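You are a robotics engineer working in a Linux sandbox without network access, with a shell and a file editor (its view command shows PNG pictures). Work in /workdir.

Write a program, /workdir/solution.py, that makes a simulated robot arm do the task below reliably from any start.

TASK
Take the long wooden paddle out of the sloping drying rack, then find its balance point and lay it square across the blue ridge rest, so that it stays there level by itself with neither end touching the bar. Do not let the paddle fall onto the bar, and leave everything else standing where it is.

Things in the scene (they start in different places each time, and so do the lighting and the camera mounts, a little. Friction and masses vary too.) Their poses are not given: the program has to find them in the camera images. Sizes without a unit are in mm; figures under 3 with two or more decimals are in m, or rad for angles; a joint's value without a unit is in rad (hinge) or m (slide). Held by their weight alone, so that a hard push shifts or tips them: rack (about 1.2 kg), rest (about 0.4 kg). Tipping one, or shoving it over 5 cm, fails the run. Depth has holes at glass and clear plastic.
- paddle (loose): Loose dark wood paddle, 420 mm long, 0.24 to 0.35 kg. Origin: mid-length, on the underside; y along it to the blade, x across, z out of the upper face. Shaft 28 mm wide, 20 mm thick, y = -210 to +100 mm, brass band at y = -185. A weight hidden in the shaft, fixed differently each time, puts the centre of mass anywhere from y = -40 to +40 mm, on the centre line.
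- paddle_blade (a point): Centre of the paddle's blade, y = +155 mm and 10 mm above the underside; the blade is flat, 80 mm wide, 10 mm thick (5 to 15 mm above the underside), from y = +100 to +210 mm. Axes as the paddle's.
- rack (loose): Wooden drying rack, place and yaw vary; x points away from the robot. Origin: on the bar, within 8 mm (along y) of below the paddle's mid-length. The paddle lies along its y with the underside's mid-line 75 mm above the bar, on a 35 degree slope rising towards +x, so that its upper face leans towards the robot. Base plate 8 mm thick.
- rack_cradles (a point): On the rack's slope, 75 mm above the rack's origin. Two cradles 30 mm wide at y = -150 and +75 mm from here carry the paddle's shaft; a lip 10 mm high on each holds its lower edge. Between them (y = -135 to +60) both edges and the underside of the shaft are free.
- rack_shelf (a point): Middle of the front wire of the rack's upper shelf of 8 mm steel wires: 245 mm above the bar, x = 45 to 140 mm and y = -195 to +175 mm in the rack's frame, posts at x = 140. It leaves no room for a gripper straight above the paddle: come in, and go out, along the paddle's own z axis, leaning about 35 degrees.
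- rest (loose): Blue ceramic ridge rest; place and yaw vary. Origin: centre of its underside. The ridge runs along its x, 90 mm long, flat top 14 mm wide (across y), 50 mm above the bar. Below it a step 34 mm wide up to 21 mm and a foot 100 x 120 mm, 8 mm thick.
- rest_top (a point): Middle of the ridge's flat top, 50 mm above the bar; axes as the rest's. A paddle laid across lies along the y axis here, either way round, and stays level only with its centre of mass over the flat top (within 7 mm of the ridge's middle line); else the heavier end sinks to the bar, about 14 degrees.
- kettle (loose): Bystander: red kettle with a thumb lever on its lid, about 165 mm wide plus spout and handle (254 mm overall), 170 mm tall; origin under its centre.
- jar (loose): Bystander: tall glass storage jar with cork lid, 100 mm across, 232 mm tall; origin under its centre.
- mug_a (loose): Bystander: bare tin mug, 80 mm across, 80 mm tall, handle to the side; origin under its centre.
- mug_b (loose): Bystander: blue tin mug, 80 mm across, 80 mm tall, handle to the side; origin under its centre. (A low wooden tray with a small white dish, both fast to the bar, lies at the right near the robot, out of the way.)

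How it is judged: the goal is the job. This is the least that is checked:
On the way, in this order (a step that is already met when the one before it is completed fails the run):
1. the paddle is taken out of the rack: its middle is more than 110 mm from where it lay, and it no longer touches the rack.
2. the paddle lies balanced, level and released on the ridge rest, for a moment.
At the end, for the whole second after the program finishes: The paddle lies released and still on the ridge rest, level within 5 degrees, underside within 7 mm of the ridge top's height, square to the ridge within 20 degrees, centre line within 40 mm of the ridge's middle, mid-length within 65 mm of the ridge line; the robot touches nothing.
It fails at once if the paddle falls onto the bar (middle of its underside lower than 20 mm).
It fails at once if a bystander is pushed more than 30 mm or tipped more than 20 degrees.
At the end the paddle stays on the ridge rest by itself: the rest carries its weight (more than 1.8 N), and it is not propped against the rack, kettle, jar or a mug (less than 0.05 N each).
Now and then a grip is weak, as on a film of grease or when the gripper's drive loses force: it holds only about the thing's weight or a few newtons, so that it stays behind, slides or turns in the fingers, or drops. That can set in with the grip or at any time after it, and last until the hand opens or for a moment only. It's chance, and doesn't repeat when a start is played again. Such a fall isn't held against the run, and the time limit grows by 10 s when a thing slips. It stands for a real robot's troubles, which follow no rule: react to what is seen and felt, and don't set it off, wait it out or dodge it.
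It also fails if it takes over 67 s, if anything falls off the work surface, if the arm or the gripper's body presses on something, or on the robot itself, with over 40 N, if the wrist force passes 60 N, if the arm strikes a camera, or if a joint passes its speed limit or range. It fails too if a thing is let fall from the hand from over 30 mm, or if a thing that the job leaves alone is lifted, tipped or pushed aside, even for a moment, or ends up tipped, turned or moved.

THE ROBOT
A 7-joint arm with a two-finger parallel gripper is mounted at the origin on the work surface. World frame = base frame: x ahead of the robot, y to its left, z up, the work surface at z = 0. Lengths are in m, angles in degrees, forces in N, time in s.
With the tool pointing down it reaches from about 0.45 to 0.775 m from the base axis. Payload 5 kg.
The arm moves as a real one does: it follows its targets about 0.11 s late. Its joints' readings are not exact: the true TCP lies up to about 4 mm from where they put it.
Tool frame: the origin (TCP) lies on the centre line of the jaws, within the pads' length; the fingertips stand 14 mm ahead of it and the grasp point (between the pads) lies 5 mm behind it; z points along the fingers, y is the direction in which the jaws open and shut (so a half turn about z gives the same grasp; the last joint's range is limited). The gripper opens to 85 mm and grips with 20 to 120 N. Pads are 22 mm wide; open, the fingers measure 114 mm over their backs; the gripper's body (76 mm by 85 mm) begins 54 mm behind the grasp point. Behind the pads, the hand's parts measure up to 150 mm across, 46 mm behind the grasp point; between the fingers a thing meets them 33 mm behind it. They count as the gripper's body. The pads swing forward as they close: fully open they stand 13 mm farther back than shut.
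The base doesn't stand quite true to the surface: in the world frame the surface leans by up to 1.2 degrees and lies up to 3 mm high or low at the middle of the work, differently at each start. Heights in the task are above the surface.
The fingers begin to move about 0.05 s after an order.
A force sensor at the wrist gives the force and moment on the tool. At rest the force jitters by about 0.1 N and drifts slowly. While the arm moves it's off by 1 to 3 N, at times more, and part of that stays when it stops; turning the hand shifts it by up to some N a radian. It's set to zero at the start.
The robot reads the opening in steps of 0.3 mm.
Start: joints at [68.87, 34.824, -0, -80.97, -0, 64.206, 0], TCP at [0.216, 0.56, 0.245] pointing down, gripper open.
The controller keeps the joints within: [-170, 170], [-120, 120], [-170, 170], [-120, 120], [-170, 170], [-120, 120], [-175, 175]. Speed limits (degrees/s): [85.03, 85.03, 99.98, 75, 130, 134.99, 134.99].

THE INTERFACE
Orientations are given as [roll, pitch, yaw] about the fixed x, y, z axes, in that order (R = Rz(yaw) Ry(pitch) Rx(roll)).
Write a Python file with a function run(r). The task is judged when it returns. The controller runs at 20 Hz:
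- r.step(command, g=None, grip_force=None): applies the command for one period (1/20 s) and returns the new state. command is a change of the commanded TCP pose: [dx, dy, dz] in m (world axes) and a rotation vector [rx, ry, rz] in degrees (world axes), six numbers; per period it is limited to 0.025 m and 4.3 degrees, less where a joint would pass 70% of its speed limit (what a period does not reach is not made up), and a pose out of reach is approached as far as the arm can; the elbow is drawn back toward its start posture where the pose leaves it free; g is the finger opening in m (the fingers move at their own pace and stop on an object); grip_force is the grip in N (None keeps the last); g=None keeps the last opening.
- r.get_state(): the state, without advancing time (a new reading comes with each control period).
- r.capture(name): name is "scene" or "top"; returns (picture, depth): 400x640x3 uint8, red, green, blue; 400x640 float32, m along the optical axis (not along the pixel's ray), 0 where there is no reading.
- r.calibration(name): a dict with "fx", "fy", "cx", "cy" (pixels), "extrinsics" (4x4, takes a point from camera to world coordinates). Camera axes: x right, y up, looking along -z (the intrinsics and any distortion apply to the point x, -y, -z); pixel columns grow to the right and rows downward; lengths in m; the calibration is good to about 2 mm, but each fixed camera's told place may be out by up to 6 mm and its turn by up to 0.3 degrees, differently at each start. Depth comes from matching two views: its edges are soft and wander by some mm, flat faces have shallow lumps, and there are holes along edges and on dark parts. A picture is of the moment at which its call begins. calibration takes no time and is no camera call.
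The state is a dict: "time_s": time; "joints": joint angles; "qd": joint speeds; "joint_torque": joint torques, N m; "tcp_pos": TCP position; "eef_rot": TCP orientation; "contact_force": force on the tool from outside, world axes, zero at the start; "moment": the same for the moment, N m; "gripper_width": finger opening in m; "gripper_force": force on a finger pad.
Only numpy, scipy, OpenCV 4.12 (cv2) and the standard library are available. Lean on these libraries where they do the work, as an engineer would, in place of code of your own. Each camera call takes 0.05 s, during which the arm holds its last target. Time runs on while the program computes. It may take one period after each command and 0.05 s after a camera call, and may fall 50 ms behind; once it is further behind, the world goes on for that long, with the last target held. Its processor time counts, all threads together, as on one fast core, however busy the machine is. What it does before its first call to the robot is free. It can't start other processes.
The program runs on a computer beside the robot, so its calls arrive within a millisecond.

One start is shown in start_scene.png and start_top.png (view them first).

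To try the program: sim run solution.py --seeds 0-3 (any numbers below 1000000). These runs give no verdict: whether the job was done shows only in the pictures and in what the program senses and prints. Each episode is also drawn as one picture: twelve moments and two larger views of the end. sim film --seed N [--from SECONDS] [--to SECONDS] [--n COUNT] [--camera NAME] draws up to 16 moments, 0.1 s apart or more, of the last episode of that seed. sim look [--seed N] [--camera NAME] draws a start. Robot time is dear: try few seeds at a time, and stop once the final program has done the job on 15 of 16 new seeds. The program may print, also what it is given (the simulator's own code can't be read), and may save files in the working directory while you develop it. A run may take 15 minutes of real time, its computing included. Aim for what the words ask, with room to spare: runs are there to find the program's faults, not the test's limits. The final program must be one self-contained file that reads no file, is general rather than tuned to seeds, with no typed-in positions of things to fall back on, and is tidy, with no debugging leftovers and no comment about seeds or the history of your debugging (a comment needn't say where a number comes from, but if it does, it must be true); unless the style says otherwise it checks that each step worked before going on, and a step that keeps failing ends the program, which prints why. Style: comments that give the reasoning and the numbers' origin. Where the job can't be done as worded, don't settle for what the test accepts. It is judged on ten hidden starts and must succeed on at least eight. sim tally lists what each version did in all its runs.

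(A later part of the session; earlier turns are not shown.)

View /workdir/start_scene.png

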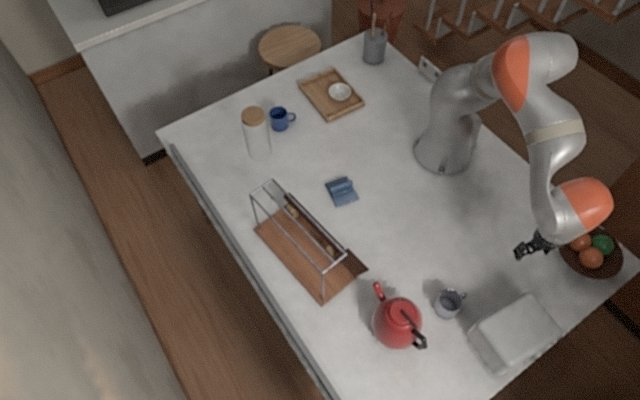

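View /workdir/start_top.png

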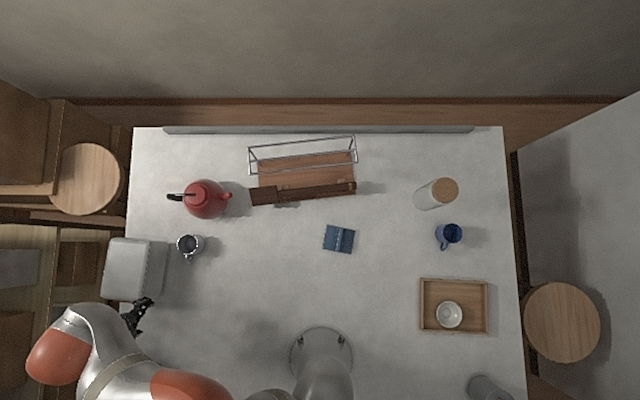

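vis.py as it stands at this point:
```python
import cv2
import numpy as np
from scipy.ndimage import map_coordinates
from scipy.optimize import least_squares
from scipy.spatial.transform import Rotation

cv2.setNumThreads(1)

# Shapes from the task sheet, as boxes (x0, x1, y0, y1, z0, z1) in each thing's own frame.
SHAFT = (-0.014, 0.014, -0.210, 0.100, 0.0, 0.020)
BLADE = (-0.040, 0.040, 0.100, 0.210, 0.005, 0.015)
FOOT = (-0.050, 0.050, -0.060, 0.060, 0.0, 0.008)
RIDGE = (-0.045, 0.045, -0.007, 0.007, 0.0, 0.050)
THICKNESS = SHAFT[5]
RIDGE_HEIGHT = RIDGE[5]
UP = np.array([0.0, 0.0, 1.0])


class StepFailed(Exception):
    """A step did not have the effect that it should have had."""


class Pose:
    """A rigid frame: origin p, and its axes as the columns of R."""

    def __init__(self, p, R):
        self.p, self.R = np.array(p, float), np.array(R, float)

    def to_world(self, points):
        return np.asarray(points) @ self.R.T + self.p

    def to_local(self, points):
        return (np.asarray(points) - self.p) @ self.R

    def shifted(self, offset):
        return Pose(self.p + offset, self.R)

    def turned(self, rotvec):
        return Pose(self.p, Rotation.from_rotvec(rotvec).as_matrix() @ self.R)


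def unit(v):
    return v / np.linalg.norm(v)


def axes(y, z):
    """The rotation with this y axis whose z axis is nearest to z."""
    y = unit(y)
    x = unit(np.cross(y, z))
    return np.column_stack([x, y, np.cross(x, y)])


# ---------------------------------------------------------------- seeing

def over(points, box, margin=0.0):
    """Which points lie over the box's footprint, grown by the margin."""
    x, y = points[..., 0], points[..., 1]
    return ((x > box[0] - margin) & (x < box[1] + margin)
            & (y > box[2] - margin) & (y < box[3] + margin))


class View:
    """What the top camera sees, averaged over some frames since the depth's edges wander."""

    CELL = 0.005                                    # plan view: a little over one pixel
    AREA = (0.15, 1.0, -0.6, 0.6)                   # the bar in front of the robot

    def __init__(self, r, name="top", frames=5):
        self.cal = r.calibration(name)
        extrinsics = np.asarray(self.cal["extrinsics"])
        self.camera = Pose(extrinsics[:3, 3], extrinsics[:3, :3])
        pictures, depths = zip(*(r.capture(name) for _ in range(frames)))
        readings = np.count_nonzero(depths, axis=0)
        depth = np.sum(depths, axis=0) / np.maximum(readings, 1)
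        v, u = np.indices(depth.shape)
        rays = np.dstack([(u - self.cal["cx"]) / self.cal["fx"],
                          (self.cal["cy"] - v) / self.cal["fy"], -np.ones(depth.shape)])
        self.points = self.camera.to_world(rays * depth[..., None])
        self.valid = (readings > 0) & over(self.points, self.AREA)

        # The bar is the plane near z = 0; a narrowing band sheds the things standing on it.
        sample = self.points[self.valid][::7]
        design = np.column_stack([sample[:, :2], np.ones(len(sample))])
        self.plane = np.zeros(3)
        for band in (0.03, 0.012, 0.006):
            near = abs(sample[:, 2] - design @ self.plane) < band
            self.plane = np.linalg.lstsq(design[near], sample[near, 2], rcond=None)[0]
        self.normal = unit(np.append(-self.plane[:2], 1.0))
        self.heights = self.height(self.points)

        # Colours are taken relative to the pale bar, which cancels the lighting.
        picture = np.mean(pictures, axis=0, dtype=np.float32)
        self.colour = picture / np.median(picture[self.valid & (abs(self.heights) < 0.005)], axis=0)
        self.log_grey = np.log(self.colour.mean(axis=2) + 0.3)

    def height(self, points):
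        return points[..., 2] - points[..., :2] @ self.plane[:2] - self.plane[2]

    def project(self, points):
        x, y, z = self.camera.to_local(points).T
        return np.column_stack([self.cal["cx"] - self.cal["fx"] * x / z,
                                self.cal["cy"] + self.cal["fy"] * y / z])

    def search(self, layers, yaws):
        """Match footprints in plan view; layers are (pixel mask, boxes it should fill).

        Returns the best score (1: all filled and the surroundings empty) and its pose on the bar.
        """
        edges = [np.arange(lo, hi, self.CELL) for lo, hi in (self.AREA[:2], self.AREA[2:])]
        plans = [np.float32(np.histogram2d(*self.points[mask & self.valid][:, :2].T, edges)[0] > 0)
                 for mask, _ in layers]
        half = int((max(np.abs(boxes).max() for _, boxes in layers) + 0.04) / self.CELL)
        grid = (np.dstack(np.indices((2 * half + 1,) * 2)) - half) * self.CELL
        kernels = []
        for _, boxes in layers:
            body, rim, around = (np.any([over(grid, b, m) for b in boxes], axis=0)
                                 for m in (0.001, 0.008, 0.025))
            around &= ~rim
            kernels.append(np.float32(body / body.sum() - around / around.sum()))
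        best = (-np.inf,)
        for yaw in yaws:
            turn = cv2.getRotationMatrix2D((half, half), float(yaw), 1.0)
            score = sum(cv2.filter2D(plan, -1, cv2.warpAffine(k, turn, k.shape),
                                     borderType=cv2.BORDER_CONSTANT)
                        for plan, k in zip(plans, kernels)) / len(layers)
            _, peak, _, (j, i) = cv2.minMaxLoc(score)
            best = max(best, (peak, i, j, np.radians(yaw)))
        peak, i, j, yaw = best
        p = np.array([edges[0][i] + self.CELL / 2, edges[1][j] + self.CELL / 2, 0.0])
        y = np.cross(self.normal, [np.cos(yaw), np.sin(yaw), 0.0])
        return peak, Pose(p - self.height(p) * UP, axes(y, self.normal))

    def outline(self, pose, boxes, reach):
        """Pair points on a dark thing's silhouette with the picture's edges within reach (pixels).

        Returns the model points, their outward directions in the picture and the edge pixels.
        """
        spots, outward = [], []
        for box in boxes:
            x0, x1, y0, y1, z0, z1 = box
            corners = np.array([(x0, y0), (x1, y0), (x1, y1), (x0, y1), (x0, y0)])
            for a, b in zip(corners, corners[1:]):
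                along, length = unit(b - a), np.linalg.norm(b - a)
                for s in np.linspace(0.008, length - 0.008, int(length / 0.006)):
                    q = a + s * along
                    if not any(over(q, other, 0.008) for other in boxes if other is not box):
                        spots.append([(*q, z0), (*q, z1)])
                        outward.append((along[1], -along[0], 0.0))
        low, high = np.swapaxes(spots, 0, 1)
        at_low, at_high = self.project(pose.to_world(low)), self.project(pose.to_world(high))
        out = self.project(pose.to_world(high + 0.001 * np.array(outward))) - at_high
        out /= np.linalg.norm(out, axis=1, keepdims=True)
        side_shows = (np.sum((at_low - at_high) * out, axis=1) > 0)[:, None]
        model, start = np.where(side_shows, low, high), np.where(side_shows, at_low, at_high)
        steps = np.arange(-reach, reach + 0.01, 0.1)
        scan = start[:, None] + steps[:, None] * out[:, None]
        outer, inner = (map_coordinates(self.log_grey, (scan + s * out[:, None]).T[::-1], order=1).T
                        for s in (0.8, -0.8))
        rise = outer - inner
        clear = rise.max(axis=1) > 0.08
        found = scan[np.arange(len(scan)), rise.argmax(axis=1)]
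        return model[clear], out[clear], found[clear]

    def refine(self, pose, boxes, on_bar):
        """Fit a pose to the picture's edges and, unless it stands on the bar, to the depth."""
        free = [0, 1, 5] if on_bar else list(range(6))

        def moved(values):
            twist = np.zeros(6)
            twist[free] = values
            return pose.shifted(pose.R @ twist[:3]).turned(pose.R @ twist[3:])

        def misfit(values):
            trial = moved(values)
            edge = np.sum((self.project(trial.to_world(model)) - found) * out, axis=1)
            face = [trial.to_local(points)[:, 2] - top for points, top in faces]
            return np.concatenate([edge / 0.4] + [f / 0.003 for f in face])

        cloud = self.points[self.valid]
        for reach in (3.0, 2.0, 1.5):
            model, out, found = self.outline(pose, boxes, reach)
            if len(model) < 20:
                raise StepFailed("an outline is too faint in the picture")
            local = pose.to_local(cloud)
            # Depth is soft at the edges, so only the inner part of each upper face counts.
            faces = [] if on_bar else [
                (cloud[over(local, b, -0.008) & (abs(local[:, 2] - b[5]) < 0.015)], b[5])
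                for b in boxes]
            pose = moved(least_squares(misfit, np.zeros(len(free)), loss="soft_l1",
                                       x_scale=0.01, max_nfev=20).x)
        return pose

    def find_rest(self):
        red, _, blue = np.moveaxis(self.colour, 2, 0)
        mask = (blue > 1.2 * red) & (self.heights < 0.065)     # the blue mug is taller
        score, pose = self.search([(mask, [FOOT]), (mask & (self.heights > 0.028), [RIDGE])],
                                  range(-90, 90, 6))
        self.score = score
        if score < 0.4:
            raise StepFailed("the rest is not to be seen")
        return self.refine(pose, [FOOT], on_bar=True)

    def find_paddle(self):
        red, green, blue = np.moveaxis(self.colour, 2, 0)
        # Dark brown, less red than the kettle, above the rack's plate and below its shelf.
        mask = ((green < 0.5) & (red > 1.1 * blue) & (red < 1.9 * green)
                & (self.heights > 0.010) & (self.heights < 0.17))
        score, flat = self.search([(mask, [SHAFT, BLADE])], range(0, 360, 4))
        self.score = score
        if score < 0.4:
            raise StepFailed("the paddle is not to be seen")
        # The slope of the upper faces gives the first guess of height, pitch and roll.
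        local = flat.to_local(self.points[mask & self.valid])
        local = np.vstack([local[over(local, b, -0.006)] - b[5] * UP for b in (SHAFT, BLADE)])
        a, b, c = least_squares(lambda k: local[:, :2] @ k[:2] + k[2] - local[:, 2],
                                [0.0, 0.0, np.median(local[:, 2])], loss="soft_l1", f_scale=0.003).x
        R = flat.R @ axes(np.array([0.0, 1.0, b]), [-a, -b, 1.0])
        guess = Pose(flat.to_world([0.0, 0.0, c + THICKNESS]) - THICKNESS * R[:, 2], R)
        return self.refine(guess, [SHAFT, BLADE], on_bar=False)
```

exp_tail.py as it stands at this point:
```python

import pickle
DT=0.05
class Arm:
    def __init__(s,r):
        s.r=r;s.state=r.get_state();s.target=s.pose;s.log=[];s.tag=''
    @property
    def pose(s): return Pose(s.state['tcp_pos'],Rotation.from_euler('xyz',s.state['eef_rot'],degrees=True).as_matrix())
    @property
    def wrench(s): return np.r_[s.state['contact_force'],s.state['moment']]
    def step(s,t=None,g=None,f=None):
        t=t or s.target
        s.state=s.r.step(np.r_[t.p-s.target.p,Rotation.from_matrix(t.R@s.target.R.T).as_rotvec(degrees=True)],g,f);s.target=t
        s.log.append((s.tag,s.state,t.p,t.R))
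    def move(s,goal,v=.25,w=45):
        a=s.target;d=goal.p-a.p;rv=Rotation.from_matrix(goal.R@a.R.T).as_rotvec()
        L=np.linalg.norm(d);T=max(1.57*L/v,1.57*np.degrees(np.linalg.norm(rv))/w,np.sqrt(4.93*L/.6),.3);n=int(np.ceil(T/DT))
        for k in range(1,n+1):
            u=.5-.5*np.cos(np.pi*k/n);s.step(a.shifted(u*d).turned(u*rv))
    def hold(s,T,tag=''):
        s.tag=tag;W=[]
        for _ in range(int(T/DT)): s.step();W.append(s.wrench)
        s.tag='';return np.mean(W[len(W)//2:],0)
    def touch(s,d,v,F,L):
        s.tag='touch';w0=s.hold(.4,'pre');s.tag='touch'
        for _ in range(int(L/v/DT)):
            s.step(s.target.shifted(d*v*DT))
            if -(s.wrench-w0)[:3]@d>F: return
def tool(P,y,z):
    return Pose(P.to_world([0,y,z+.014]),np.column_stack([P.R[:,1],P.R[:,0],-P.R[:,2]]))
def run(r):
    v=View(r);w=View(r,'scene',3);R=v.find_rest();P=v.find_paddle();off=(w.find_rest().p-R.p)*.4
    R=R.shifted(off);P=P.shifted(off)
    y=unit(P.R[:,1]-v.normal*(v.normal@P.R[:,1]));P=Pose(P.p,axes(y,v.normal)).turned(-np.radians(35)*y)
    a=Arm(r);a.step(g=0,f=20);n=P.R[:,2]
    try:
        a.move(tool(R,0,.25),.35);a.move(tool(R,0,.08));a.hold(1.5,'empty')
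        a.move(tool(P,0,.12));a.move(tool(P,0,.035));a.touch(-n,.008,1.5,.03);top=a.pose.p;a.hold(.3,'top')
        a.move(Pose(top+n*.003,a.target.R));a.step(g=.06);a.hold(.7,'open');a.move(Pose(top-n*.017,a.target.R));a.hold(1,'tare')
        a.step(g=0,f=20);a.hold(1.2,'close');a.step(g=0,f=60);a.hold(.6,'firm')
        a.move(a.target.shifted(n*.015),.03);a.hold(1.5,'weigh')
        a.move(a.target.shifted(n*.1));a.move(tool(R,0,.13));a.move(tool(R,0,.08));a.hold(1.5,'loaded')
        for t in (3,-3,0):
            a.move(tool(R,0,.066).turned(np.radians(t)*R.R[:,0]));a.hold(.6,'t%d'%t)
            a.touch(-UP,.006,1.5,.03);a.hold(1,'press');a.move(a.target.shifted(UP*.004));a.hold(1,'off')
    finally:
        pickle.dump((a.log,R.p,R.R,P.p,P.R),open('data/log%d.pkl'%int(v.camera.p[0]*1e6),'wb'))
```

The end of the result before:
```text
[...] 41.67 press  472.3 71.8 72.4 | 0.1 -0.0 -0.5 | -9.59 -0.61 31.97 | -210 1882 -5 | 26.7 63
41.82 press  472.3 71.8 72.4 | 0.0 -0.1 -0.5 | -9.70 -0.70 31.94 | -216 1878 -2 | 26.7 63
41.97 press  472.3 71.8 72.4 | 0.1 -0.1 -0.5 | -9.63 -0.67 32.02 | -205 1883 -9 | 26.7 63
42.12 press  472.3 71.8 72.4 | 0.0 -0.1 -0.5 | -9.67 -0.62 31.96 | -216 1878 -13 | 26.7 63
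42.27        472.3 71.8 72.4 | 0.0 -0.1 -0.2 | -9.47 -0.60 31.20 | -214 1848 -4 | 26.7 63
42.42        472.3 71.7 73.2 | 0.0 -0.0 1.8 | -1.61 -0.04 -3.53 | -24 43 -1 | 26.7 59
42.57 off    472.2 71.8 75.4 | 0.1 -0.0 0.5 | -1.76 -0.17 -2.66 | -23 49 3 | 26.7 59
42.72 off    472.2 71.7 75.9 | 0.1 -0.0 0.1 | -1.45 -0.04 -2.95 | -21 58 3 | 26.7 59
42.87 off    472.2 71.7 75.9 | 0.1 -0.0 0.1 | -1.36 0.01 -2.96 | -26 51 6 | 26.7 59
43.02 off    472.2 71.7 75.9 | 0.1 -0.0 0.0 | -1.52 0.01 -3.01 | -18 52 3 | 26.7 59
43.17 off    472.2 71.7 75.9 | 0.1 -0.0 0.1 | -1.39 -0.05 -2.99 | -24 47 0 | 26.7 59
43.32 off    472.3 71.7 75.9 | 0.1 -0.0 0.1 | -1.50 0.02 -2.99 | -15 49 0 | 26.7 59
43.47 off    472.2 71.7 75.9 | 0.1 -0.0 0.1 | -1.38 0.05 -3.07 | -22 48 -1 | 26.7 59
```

```bash
cd /workdir; python3 - <<'E'
s=open('vis.py').read()
s=s.replace("        self.score = score\n","")
s=s[:s.index("    def find_paddle")]
s=s.replace("RIDGE = (-0.045","STEP = (-0.045, 0.045, -0.017, 0.017, 0.0, 0.021)\nRIDGE = (-0.045")
s=s.replace('''UP = np.array([0.0, 0.0, 1.0])
''','''SHAFT_WIDTH = SHAFT[1] - SHAFT[0]
RACK_SLOPE = np.radians(35)
RACK_HEIGHT = 0.075
UP = np.array([0.0, 0.0, 1.0])

PERIOD = 0.05
TIP_AHEAD = 0.014       # fingertips ahead of the TCP
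SENSOR_BEHIND = 0.205   # moments are about this point behind the TCP (measured with a held load)
BITE = 0.016            # of the 20 mm shaft, so that the fingertips stay clear of the ridge
SHAFT_AHEAD = TIP_AHEAD - BITE + THICKNESS / 2      # the held shaft's axis ahead of the TCP
OPENING = 0.054         # 13 mm each side of the shaft, more than the cameras are out
GRIP_FORCE = 60.0
PRESS_FORCE = 14.0      # 0.05 N of side-force error on the sensor's lever is then under 1 mm
PROBE_TILT = np.radians(4)      # picks one edge of the ridge; the ends stay 30 mm above the bar
ATTEMPTS = 4
''')
head='''"""Take the paddle out of the drying rack and balance it across the ridge rest.

The cameras and the joint readings can together be out by more than the 7 mm that the ridge
allows, so they only bring the hand near. The wrist sensor does the fine work: the moment of the
paddle's weight gives its balance point, and the moment of a touch on each edge of the ridge gives
the ridge's middle. Both are measured from the hand, so the hand's own position error drops out.
After a slip the paddle is set down, looked for afresh and picked up from wherever it lies.
"""
'''
tail='''    def dark_wood(self):
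        """Dark brown, less red than the kettle, above the rack's plate and below its shelf."""
        red, green, blue = np.moveaxis(self.colour, 2, 0)
        return (self.valid & (green < 0.5) & (red > 1.1 * blue) & (red < 1.9 * green)
                & (self.heights > 0.010) & (self.heights < 0.2))

    def find_paddle(self):
        score, footprint = self.search([(self.dark_wood(), [SHAFT, BLADE])], range(0, 360, 4))
        if score < 0.35:
            raise StepFailed("the paddle is not to be seen")
        return self.fit_paddle(footprint)

    def fit_paddle(self, footprint):
        """The paddle's full pose, given a level pose that is about right in plan view."""
        local = footprint.to_local(self.points[self.dark_wood()])
        parts = [local[over(local, b, -0.004)] - b[5] * UP for b in (SHAFT, BLADE)]
        if min(map(len, parts)) < 20:
            raise StepFailed("the paddle is not where it should be")
        # The slope of the upper faces gives the first guess of height, pitch and roll.
        local = np.vstack(parts)
        a, b, c = least_squares(lambda k: local[:, :2] @ k[:2] + k[2] - local[:, 2],
                                [0.0, 0.0, np.median(local[:, 2])], loss="soft_l1", f_scale=0.003).x
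        R = footprint.R @ axes(np.array([0.0, 1.0, b]), [-a, -b, 1.0])
        guess = Pose(footprint.to_world([0.0, 0.0, c + THICKNESS]) - THICKNESS * R[:, 2], R)
        return self.refine(guess, [SHAFT, BLADE], on_bar=False)


# ---------------------------------------------------------------- moving and feeling

class Arm:
    """Keeps count of the commanded pose, and watches the grip and the force while moving."""

    def __init__(self, r):
        self.r = r
        self.state = r.get_state()
        self.target = self.pose
        self.carrying = False

    @property
    def pose(self):
        turn = Rotation.from_euler("xyz", self.state["eef_rot"], degrees=True)
        return Pose(self.state["tcp_pos"], turn.as_matrix())

    @property
    def wrench(self):
        return np.concatenate([self.state["contact_force"], self.state["moment"]])

    def step(self, target=None, opening=None, grip_force=None):
        target = target or self.target
        turn = Rotation.from_matrix(target.R @ self.target.R.T).as_rotvec(degrees=True)
        self.state = self.r.step(np.append(target.p - self.target.p, turn), opening, grip_force)
        self.target = target
        if self.carrying and self.state["gripper_width"] < THICKNESS / 2:
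            self.carrying = False
            raise StepFailed("the paddle slipped out of the fingers")

    def wait(self, seconds):
        for _ in range(round(seconds / PERIOD)):
            self.step()

    def read(self, settle=0.3, samples=8):
        """The mean wrench at a standstill."""
        self.wait(settle)
        readings = []
        for _ in range(samples):
            self.step()
            readings.append(self.wrench)
        return np.mean(readings, axis=0)

    def fingers(self, opening, grip_force=20.0):
        """Open or shut the fingers and wait until they stand."""
        self.step(opening=opening, grip_force=grip_force)
        self.wait(0.1)
        for _ in range(20):
            before = self.state["gripper_width"]
            self.step()
            if abs(self.state["gripper_width"] - before) < 0.0005:
                break

    def move(self, goal, speed=0.4):
        """A smooth free move, on an arc about the base since a chord can leave the arm's reach."""
        start = self.target
        a, b = (np.array([np.hypot(x, y), np.arctan2(y, x), z]) for x, y, z in (start.p, goal.p))
        turn = Rotation.from_matrix(goal.R @ start.R.T).as_rotvec()
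        distance = np.linalg.norm(goal.p - start.p)
        angle = max(np.linalg.norm(turn), abs(b[1] - a[1]))
        # Half a cosine, peaking at 0.8 rad/s (under the controller's cap) and, with the paddle
        # in the hand, at 0.6 m/s^2, which adds little to what the grip has to hold.
        acceleration = 0.6 if self.carrying else 1.0
        duration = max(np.pi / 2 * max(distance / speed, angle / 0.8),
                       np.pi * np.sqrt(distance / 2 / acceleration), 0.2)
        force = self.wrench[:3]
        for phase in np.linspace(0, np.pi, int(duration / PERIOD) + 2)[1:]:
            share = (1 - np.cos(phase)) / 2
            radius, bearing, z = a + share * (b - a)
            self.step(Pose([radius * np.cos(bearing), radius * np.sin(bearing), z],
                           start.R).turned(share * turn))
            # 10 N is well over the sensor's error in motion plus the paddle's weight.
            if np.linalg.norm(self.wrench[:3]) > np.linalg.norm(force) + 10.0:
                self.step(self.pose.shifted(0.002 * unit(self.wrench[:3] - force)))
                raise StepFailed("the hand met something on its way")

    def reach(self, goal):
        """A long move, after which whatever the controller cut short is made up."""
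        for _ in range(3):
            self.move(goal)
            self.wait(0.3)
            pose = self.pose
            if np.linalg.norm(pose.p - goal.p) < 0.001 and np.allclose(pose.R, goal.R, atol=0.005):
                return
            self.target = pose
        raise StepFailed("a pose is out of the arm's reach")

    def feel(self, direction, distance, speed, free, threshold=1.5):
        """Creep on until the force departs from the free wrench; tells whether it did."""
        for _ in range(round(distance / speed / PERIOD)):
            self.step(self.target.shifted(direction * speed * PERIOD))
            if (free - self.wrench)[:3] @ direction > threshold:
                # Contact builds about 70 N/mm (measured), so the target's lead is taken back.
                lead = (self.target.p - self.pose.p) @ direction
                self.step(self.target.shifted(-direction * lead))
                return True
        return False

    def press(self, free):
        """Lean down on a contact with PRESS_FORCE and return the wrench there."""
        for _ in range(80):
            lacking = PRESS_FORCE - (self.wrench - free)[2]
            if abs(lacking) < 3.0:
                return self.read(settle=0.1)
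            self.step(self.target.shifted(-UP * 6e-6 * lacking))
        raise StepFailed("the paddle gives way when pressed on the ridge")


# ---------------------------------------------------------------- the job

def hand_axes(thing):
    """Fingers against the thing's z, jaws across its y; of the two ways, the easier on the wrist."""
    x, y, z = thing.R.T
    sign = 1.0 if y[1] > 0 else -1.0
    return np.column_stack([sign * y, sign * x, -z])


def hand_at(thing, y, z):
    """The hand's pose with its fingertips at (0, y, z) in the thing's frame."""
    return Pose(thing.to_world([0.0, y, z + TIP_AHEAD]), hand_axes(thing))


class Job:
    def __init__(self, r):
        self.r = r
        self.arm = Arm(r)
        self.parked = self.arm.pose     # from here the arm hides nothing from the cameras
        self.camera_error = None        # to be added to what the top camera sees
        self.rest = None
        self.balance_y = 0.0            # best knowledge of the balance point, along the paddle
        self.grip_y = 0.0               # where along the paddle the hand holds it
        self.blade_side = 1.0           # +1 if the blade points along the hand's x
        self.taken_from = None          # the grasp pose, while the paddle is still just above it

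    def survey(self):
        """Find the rest and the paddle. Returns the paddle's pose and whether it is in the rack."""
        view = View(self.r)
        rest, paddle = view.find_rest(), view.find_paddle()
        if self.camera_error is None:
            self.camera_error = self.compare_cameras(rest)
        self.rest = rest.shifted(self.camera_error)

        # The depth gives the paddle's roll to some 5 degrees; the rack and the bar tell it better.
        along = unit(paddle.R[:, 1] - view.normal * (view.normal @ paddle.R[:, 1]))
        level = Pose(paddle.p, axes(along, view.normal))
        racked = level.turned(-RACK_SLOPE * along * np.sign(along[1]))

        def lies_like(pose, height):
            return (abs(view.height(paddle.p) - height) < 0.007
                    and abs(paddle.R[:, 1] @ view.normal) < np.radians(2)
                    and paddle.R[:, 2] @ pose.R[:, 2] > np.cos(np.radians(12)))

        in_rack = lies_like(racked, RACK_HEIGHT)
        best = racked if in_rack else level if lies_like(level, 0.0) else paddle
        return best.shifted(self.camera_error), in_rack

    def compare_cameras(self, rest):
        """The cameras err independently, so a mean beats either; the nearer one counts for more."""
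        try:
            gap = View(self.r, "scene", frames=3).find_rest().p - rest.p
        except StepFailed:
            return np.zeros(3)
        return 0.4 * gap if np.linalg.norm(gap) < 0.035 else np.zeros(3)

    def free_grip(self, paddle, in_rack):
        """The place on the shaft nearest to the balance point that has room for the fingers."""
        if in_rack:
            return min(self.balance_y, 0.035)   # a cradle may begin at 52 mm; half a pad is 11 mm
        for shift in (0.0, -0.015, 0.015, -0.03, 0.03, -0.045, -0.06, -0.075):
            y = self.balance_y + shift
            tips = self.rest.to_local(paddle.to_world(
                [(x, y, THICKNESS / 2) for x in (-0.035, -0.02, 0.02, 0.035)]))
            if not any(np.any(over(tips, b, 0.016) & (tips[:, 2] < b[5])) for b in (RIDGE, STEP)):
                return y
        raise StepFailed("the rest leaves no room for the fingers")

    def straddle(self, paddle, in_rack):
        """Bring the open fingers round the shaft, after feeling where it really is."""
        arm, normal = self.arm, paddle.R[:, 2]
        self.grip_y = self.free_grip(paddle, in_rack)
        self.blade_side = np.sign(hand_axes(paddle)[:, 0] @ paddle.R[:, 1])
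        top = hand_at(paddle, self.grip_y, THICKNESS)
        arm.reach(top.shifted(0.07 * normal))
        arm.move(top.shifted(0.014 * normal))
        free = arm.read(samples=4)
        if not arm.feel(-normal, 0.03, 0.006, free):
            raise StepFailed("the fingertips did not find the paddle")
        top = arm.target
        arm.move(top.shifted(0.003 * normal))
        arm.fingers(OPENING)
        if not in_rack:
            if arm.feel(-normal, 0.003 + BITE, 0.01, free):
                arm.move(arm.target.shifted(0.003 * normal))    # the pads swing forward on closing
            if (top.p - arm.target.p) @ normal < 0.007:
                raise StepFailed("something keeps the fingers from going round the shaft")
            return
        # Closing off centre would drag the rack by its lips. The shaft's lower edge is safe to
        # feel for, as the paddle is free to slide up the slope.
        arm.move(top.shifted(-BITE * normal))
        uphill = paddle.R[:, 0] * np.sign(paddle.R[2, 0])
        if not arm.feel(uphill, 0.028, 0.012, arm.read(samples=3), threshold=1.2):
            raise StepFailed("the lower finger did not find the shaft's edge")
        arm.move(arm.target.shifted(-uphill * ((OPENING - SHAFT_WIDTH) / 2 - 0.001)))

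    def weigh(self, empty):
        """How far the balance point lies from the hand's axis, along the hand's x."""
        load = self.arm.read() - empty
        weight = -load[2]
        if not 1.8 < weight < 4.2:      # 0.24 to 0.35 kg, give or take the sensor's drift
            raise StepFailed(f"the hand carries {weight:.1f} N, which is not the paddle's weight")
        along, _, ahead = self.arm.pose.R.T
        # The load is known to be vertical, which keeps the side forces' noise out of this.
        moment = load[3:] / weight - np.cross((SENSOR_BEHIND + SHAFT_AHEAD) * ahead, -UP)
        lever = np.cross(along, -UP)
        return moment @ lever / (lever @ lever)

    def pick_up(self, paddle, in_rack):
        """Lift the paddle a little and weigh it; regrip until it hangs by its balance point."""
        arm = self.arm
        for regrips_left in (2, 1, 0):
            empty = arm.read()
            arm.fingers(0.0)
            arm.fingers(0.0, GRIP_FORCE)
            if abs(arm.state["gripper_width"] - SHAFT_WIDTH) > 0.004:
                raise StepFailed("the fingers did not close on the shaft")
            arm.carrying, self.taken_from = True, arm.target
            # Partly straight up, which also takes the shaft off the cradles' lips.
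            arm.move(arm.target.shifted(0.008 * (paddle.R[:, 2] + UP)), speed=0.05)
            balance_y = self.grip_y + self.blade_side * self.weigh(empty)
            if abs(balance_y) > 0.06:
                raise StepFailed("the paddle does not hang free")
            self.balance_y = balance_y
            shift = self.free_grip(paddle, in_rack) - self.grip_y
            if abs(shift) < 0.004 or not in_rack or not regrips_left:
                break
            self.set_down()
            self.grip_y += shift
            arm.move(arm.target.shifted(shift * paddle.R[:, 1]))
        arm.move(arm.target.shifted(0.055 * paddle.R[:, 2] if in_rack else 0.07 * UP))
        self.taken_from = None

    def set_down(self):
        """Let go, but only once something is under the paddle."""
        arm = self.arm
        held, arm.carrying = arm.carrying, False
        if held and self.taken_from:
            arm.move(self.taken_from, speed=0.04)
            arm.wait(0.1)
        elif held:
            arm.feel(-UP, arm.pose.p[2], 0.008, arm.read(), threshold=5.0)
        self.taken_from = None
        arm.fingers(OPENING)

    def look_over_rest(self):
        """The paddle's pose in the rest's frame. Its ends show on both sides of the arm."""
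        hand = self.arm.pose
        along = self.blade_side * hand_axes(self.rest)[:, 0]
        expected = Pose(hand.p - self.grip_y * along - self.camera_error,
                        axes(along, self.rest.R[:, 2]))
        seen = View(self.r, frames=3).fit_paddle(expected).shifted(self.camera_error)
        return Pose(self.rest.to_local(seen.p), self.rest.R.T @ seen.R)

    def touch_ridge(self):
        """Press the paddle on the ridge and lift it again. Returns the contact's y on the rest."""
        arm = self.arm
        before = arm.read(samples=6)
        if not arm.feel(-UP, 0.02, 0.003, before):
            raise StepFailed("the paddle did not meet the ridge")
        pressed, hand = arm.press(before), arm.pose
        arm.move(arm.target.shifted(0.002 * UP))
        after = arm.read()
        if abs(after[2] - before[2]) > 1.2:
            raise StepFailed("the paddle stayed behind on the ridge")
        load = pressed - (before + 2 * after) / 3       # the nearer reading has drifted less
        force, moment = load[:3] @ self.rest.R, load[3:] @ self.rest.R
        sensor, underside = self.rest.to_local(hand.to_world(
            [(0.0, 0.0, -SENSOR_BEHIND), (0.0, 0.0, SHAFT_AHEAD + THICKNESS / 2)]))
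        # About the ridge's direction, moment = y * force_z - z * force_y.
        return sensor[1] + (moment[0] + (underside - sensor)[2] * force[1]) / force[2]

    def balance(self, empty):
        """Carry the paddle to the rest, find the ridge by touch and leave the paddle on it."""
        arm, rest = self.arm, self.rest
        ridge_axis, across, _ = rest.R.T
        arm.reach(hand_at(rest, 0.0, RIDGE_HEIGHT + 0.04))
        centre = np.array([self.weigh(empty), 0.0, SHAFT_AHEAD])    # of mass, in the hand's frame

        # A weak grip on the way may have let the paddle turn or sink in the fingers.
        seen = self.look_over_rest()
        pitch = np.arctan(seen.R[2, 1] / seen.R[1, 1])
        if abs(pitch) > np.radians(15):
            raise StepFailed("the paddle has turned too far in the fingers")
        level = arm.target.turned(-pitch * ridge_axis)
        gap = seen.to_world([0.0, self.grip_y, 0.0])[2] - RIDGE_HEIGHT

        def hold(y, tilt, rise=0.0):
            """Bring the balance point to this y on the rest, with the paddle tilted so."""
            hand = Pose(arm.target.p + rise * UP, level.R).turned(tilt * ridge_axis)
            arm.move(hand.shifted((y - rest.to_local(hand.to_world(centre))[1]) * across), 0.08)

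        hold(0.0, PROBE_TILT, rise=0.006 - gap)
        low_edge = self.touch_ridge()
        hold(low_edge + RIDGE[3], -PROBE_TILT, rise=0.0005)
        high_edge = self.touch_ridge()
        middle = (low_edge + high_edge) / 2
        if not 0.006 < high_edge - low_edge < 0.022:
            raise StepFailed("the two touches do not fit the ridge's width")
        hold(middle, 0.0)
        if not arm.feel(-UP, 0.01, 0.003, arm.read(samples=4)):
            raise StepFailed("the paddle did not come down on the ridge")
        arm.wait(0.2)
        arm.carrying = False
        # The pads come off gradually, so that they give the paddle no push.
        for opening in np.linspace(arm.state["gripper_width"], SHAFT_WIDTH + 0.004, 8):
            arm.step(opening=opening, grip_force=20.0)
        arm.fingers(OPENING)
        arm.move(arm.target.shifted(0.06 * UP))

    def check(self):
        self.arm.wait(0.3)
        seen = self.look_over_rest()
        sideways, _, slope = seen.R[:, 1]
        if (abs(slope) > np.radians(4) or abs(sideways) > np.radians(12)
                or abs(seen.p[2] - RIDGE_HEIGHT) > 0.008 or abs(seen.p[0]) > 0.03):
            raise StepFailed("the paddle does not lie level across the ridge")

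    def withdraw(self):
        """Put down whatever is held and get out of the cameras' way."""
        arm = self.arm
        self.set_down()
        arm.move(arm.target.shifted(-0.06 * arm.target.R[:, 2]))
        arm.move(self.over_rest())
        arm.reach(self.parked)

    def over_rest(self):
        """A pose from which the swing to the parked pose clears the mugs and the kettle."""
        return hand_at(self.rest, 0.0, 0.19)

    def attempt(self):
        paddle, in_rack = self.survey()
        self.arm.step(opening=0.0, grip_force=20.0)
        self.arm.reach(self.over_rest())
        # The sensor's zero shifts as the hand turns, so it is read as the hand will be over the rest.
        empty = self.arm.read(settle=0.0)
        self.straddle(paddle, in_rack)
        self.pick_up(paddle, in_rack)
        self.balance(empty)
        self.check()


def run(r):
    job = Job(r)
    for attempt in range(1, ATTEMPTS + 1):
        try:
            if attempt > 1:
                job.withdraw()
            job.attempt()
        except StepFailed as failure:
            print(f"Attempt {attempt} failed at {job.arm.state['time_s']:.1f} s: {failure}.")
        else:
            print("The paddle lies balanced on the ridge.")
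            return
    print(f"Giving up after {ATTEMPTS} attempts.")
'''
open('solution.py','w').write(head+s+tail)
E
cat > dbg_tail.py <<'E'

import pickle as _pk
np.set_printoptions(precision=1,suppress=True)
_LOG=[]
def _f(x):
    if isinstance(x,Pose): return f"{x.p*1e3}{Rotation.from_matrix(x.R).as_euler('xyz',degrees=True)}"
    if isinstance(x,tuple): return ' '.join(map(_f,x))
    if isinstance(x,float): return '%.1f'%(x*1e3)
    return str(x)
def _wrap(c,n):
    o=getattr(c,n)
    def w(s,*a,**k):
        x=o(s,*a,**k);A=getattr(s,'arm',s)
        print('%.1f'%A.state['time_s'],n,_f(x),'| tcp',A.pose.p*1e3,'w %.1f f %.0f'%(A.state['gripper_width']*1e3,A.state['gripper_force']));return x
    setattr(c,n,w)
for _n in ('survey','straddle','weigh','look_over_rest','touch_ridge'): _wrap(Job,_n)
_st=Arm.step
def _step(s,*a,**k):
    try: _st(s,*a,**k)
    finally: _LOG.append(('',s.state,s.target.p,s.target.R))
Arm.step=_step
_run=run
def run(r):
    k=int(r.calibration('top')['extrinsics'][0][3]*1e6);print('log',k)
    try: _run(r)
    finally: _pk.dump((_LOG,),open('data/log%d.pkl'%k,'wb'))
E
cat solution.py dbg_tail.py > dbg.py; sim run dbg.py --seeds 1-4
```

```text
seed 1: ran (34.48 s, 0.63 s of it while the program computed)
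  peaks (forces smoothed over 0.04 s; joint_speed as a share of its limit): {'wrist_N': 10.15, 'joint_speed': 0.56}
  printed:
    log 427019
    0.0 survey [670.9  66.9  70. ][  0.4 -34.    8. ] True | tcp [216.3 559.6 245.3] w 85.5 f 0
    11.6 straddle None | tcp [665.1  65.9  92.7] w 54.0 f 0
    14.0 weigh -4.9 | tcp [657.   64.8 104.8] w 26.4 f 59
    17.7 weigh 1.3 | tcp [657.7  59.9 104.8] w 26.4 f 59
    20.7 weigh 1.7 | tcp [431.5  62.5 105.2] w 26.4 f 59
    20.7 look_over_rest [-2.   3.6 81.4][ 0.2  0.2 -0. ] | tcp [431.5  62.5 105.2] w 26.4 f 59
    26.3 touch_ridge -14.5 | tcp [431.2  60.4  74.7] w 26.4 f 59
    29.6 touch_ridge 1.2 | tcp [430.6  54.1  74.9] w 26.4 f 59
    33.0 look_over_rest [-1.5 -4.3 49.3][ 0.4 -0.2 -0. ] | tcp [430.7  54.3 132.6] w 54.0 f 0
    The paddle lies balanced on the ridge.
seed 2: ran (34.72 s, 0.52 s of it while the program computed)
  peaks (forces smoothed over 0.04 s; joint_speed as a share of its limit): {'wrist_N': 11.91, 'joint_speed': 0.58}
  printed:
    log 412133
    0.0 survey [660.6 -37.3  74. ][  1.  -35.2  -7.6] True | tcp [216.2 559.7 245.3] w 85.5 f 0
    11.7 straddle None | tcp [652.7 -36.6  93.6] w 54.0 f 0
    14.1 weigh -18.7 | tcp [644.5 -35.7 105.5] w 26.4 f 59
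    17.9 weigh -0.6 | tcp [642.2 -54.3 105.3] w 26.4 f 59
    20.9 weigh -1.4 | tcp [461.6  15.3 103.5] w 26.4 f 59
    20.9 look_over_rest [ 2.8 18.4 83.3][-0.1 -1.1 -0. ] | tcp [461.6  15.3 103.5] w 26.4 f 59
    26.2 touch_ridge -12.1 | tcp [461.6  16.5  71.7] w 26.4 f 59
    29.9 touch_ridge 0.5 | tcp [461.5  12.5  71.4] w 26.4 f 59
    33.3 look_over_rest [ 2.4 14.  48.5][-0.  -0.2 -0.2] | tcp [461.5  11.3 129.3] w 54.0 f 0
    The paddle lies balanced on the ridge.
seed 3: stopped at 87.00 s: out of time (87.0 s, 1.93 s of it while the program computed)
  peaks (forces smoothed over 0.04 s; joint_speed as a share of its limit): {'wrist_N': 52.18, 'joint_speed': 0.62}
  printed:
    log 403747
    0.0 survey [650.5 -56.   72.6][  0.1 -36.2   1.2] True | tcp [216.3 559.7 245.3] w 85.5 f 0
    11.8 straddle None | tcp [641.  -56.2  92.6] w 54.0 f 0
    14.2 weigh 15.4 | tcp [632.7 -56.3 104.4] w 26.4 f 59
    17.9 weigh -0.3 | tcp [632.4 -41.  104.4] w 26.4 f 59
    20.9 weigh 0.6 | tcp [435.1 -26.8  97.9] w 26.4 f 59
    20.9 look_over_rest [  2.7 -14.6  83. ][0.3 0.5 0. ] | tcp [435.1 -26.8  97.9] w 26.4 f 59
    Attempt 1 failed at 24.2 s: the paddle stayed behind on the ridge.
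    29.5 survey [437.9 -42.1  44. ][-1.8 -1.5 -3. ] False | tcp [216.3 559.7 245.3] w 54.0 f 0
    43.3 straddle None | tcp [438.2 -26.4  64.8] w 54.0 f 0
    Attempt 2 failed at 45.3 s: the paddle slipped out of the fingers.
    52.8 survey [456.  -42.6  43.5][ 0.1  3.4 -2.6] False | tcp [216.3 559.6 245.3] w 54.0 f 0
    66.4 straddle None | tcp [458.  -27.7  65.4] w 54.0 f 0
    68.9 weigh 1.1 | tcp [458.4 -27.7  80.4] w 26.7 f 59
    72.7 weigh -0.1 | tcp [ 489.1 -495.9   97.9] w 26.7 f 59
    72.7 look_over_rest [  3.  -18.5  82. ][ 0.9 -1.2 -0.8] | tcp [ 489.1 -495.9   97.9] w 26.7 f 59
    Attempt 3 failed at 73.1 s: the hand met something on its way.
    80.3 survey [ 495.5 -513.6   73.2][0.4 1.8 8.4] False | tcp [216.3 559.6 245.3] w 54.0 f 0
seed 4: stopped at 56.27 s: the force at the wrist passed 60 N (56.27 s, 0.77 s of it while the program computed)
  peaks (forces smoothed over 0.04 s; joint_speed as a share of its limit): {'wrist_N': 64.45, 'joint_speed': 0.49}
  printed:
    log 421827
    0.0 survey [688.1 -11.2  77.9][ -0.4 -34.3  -7.1] True | tcp [216.3 559.7 245.3] w 85.5 f 0
    12.5 straddle None | tcp [687.1 -11.   96.3] w 54.0 f 0
    14.9 weigh 23.8 | tcp [679.   -9.9 108.4] w 26.4 f 59
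    18.8 weigh 2.9 | tcp [682.1  13.6 108.3] w 26.4 f 59
    21.8 weigh 2.4 | tcp [452.6  90.  110.7] w 26.4 f 59
    21.8 look_over_rest [ -3.1 -22.9  84.8][ 0.2  0.7 -0.2] | tcp [452.6  90.  110.7] w 26.4 f 59
    Attempt 1 failed at 29.7 s: the paddle gives way when pressed on the ridge.
    34.8 survey [447.5  65.8  55.7][ 0.2  2.4 -3.2] False | tcp [216.3 559.6 245.3] w 54.0 f 0
    49.2 straddle None | tcp [449.8  92.4  74.3] w 54.0 f 0
    51.7 weigh -2.2 | tcp [450.   92.4  89.3] w 26.7 f 59
    55.8 weigh -2.1 | tcp [ 476.2 -487.3  113. ] w 26.4 f 59
    55.8 look_over_rest [ -4.  -26.2  88.3][-1.1  1.3 -0.7] | tcp [ 476.2 -487.3  113. ] w 26.4 f 59
seed 1 drawn, picture: /workdir/pics/film_13_1.png
seed 2 drawn, picture: /workdir/pics/film_13_2.png
seed 3 drawn, picture: /workdir/pics/film_13_3.png
seed 4 drawn, picture: /workdir/pics/film_13_4.png
4 run
```

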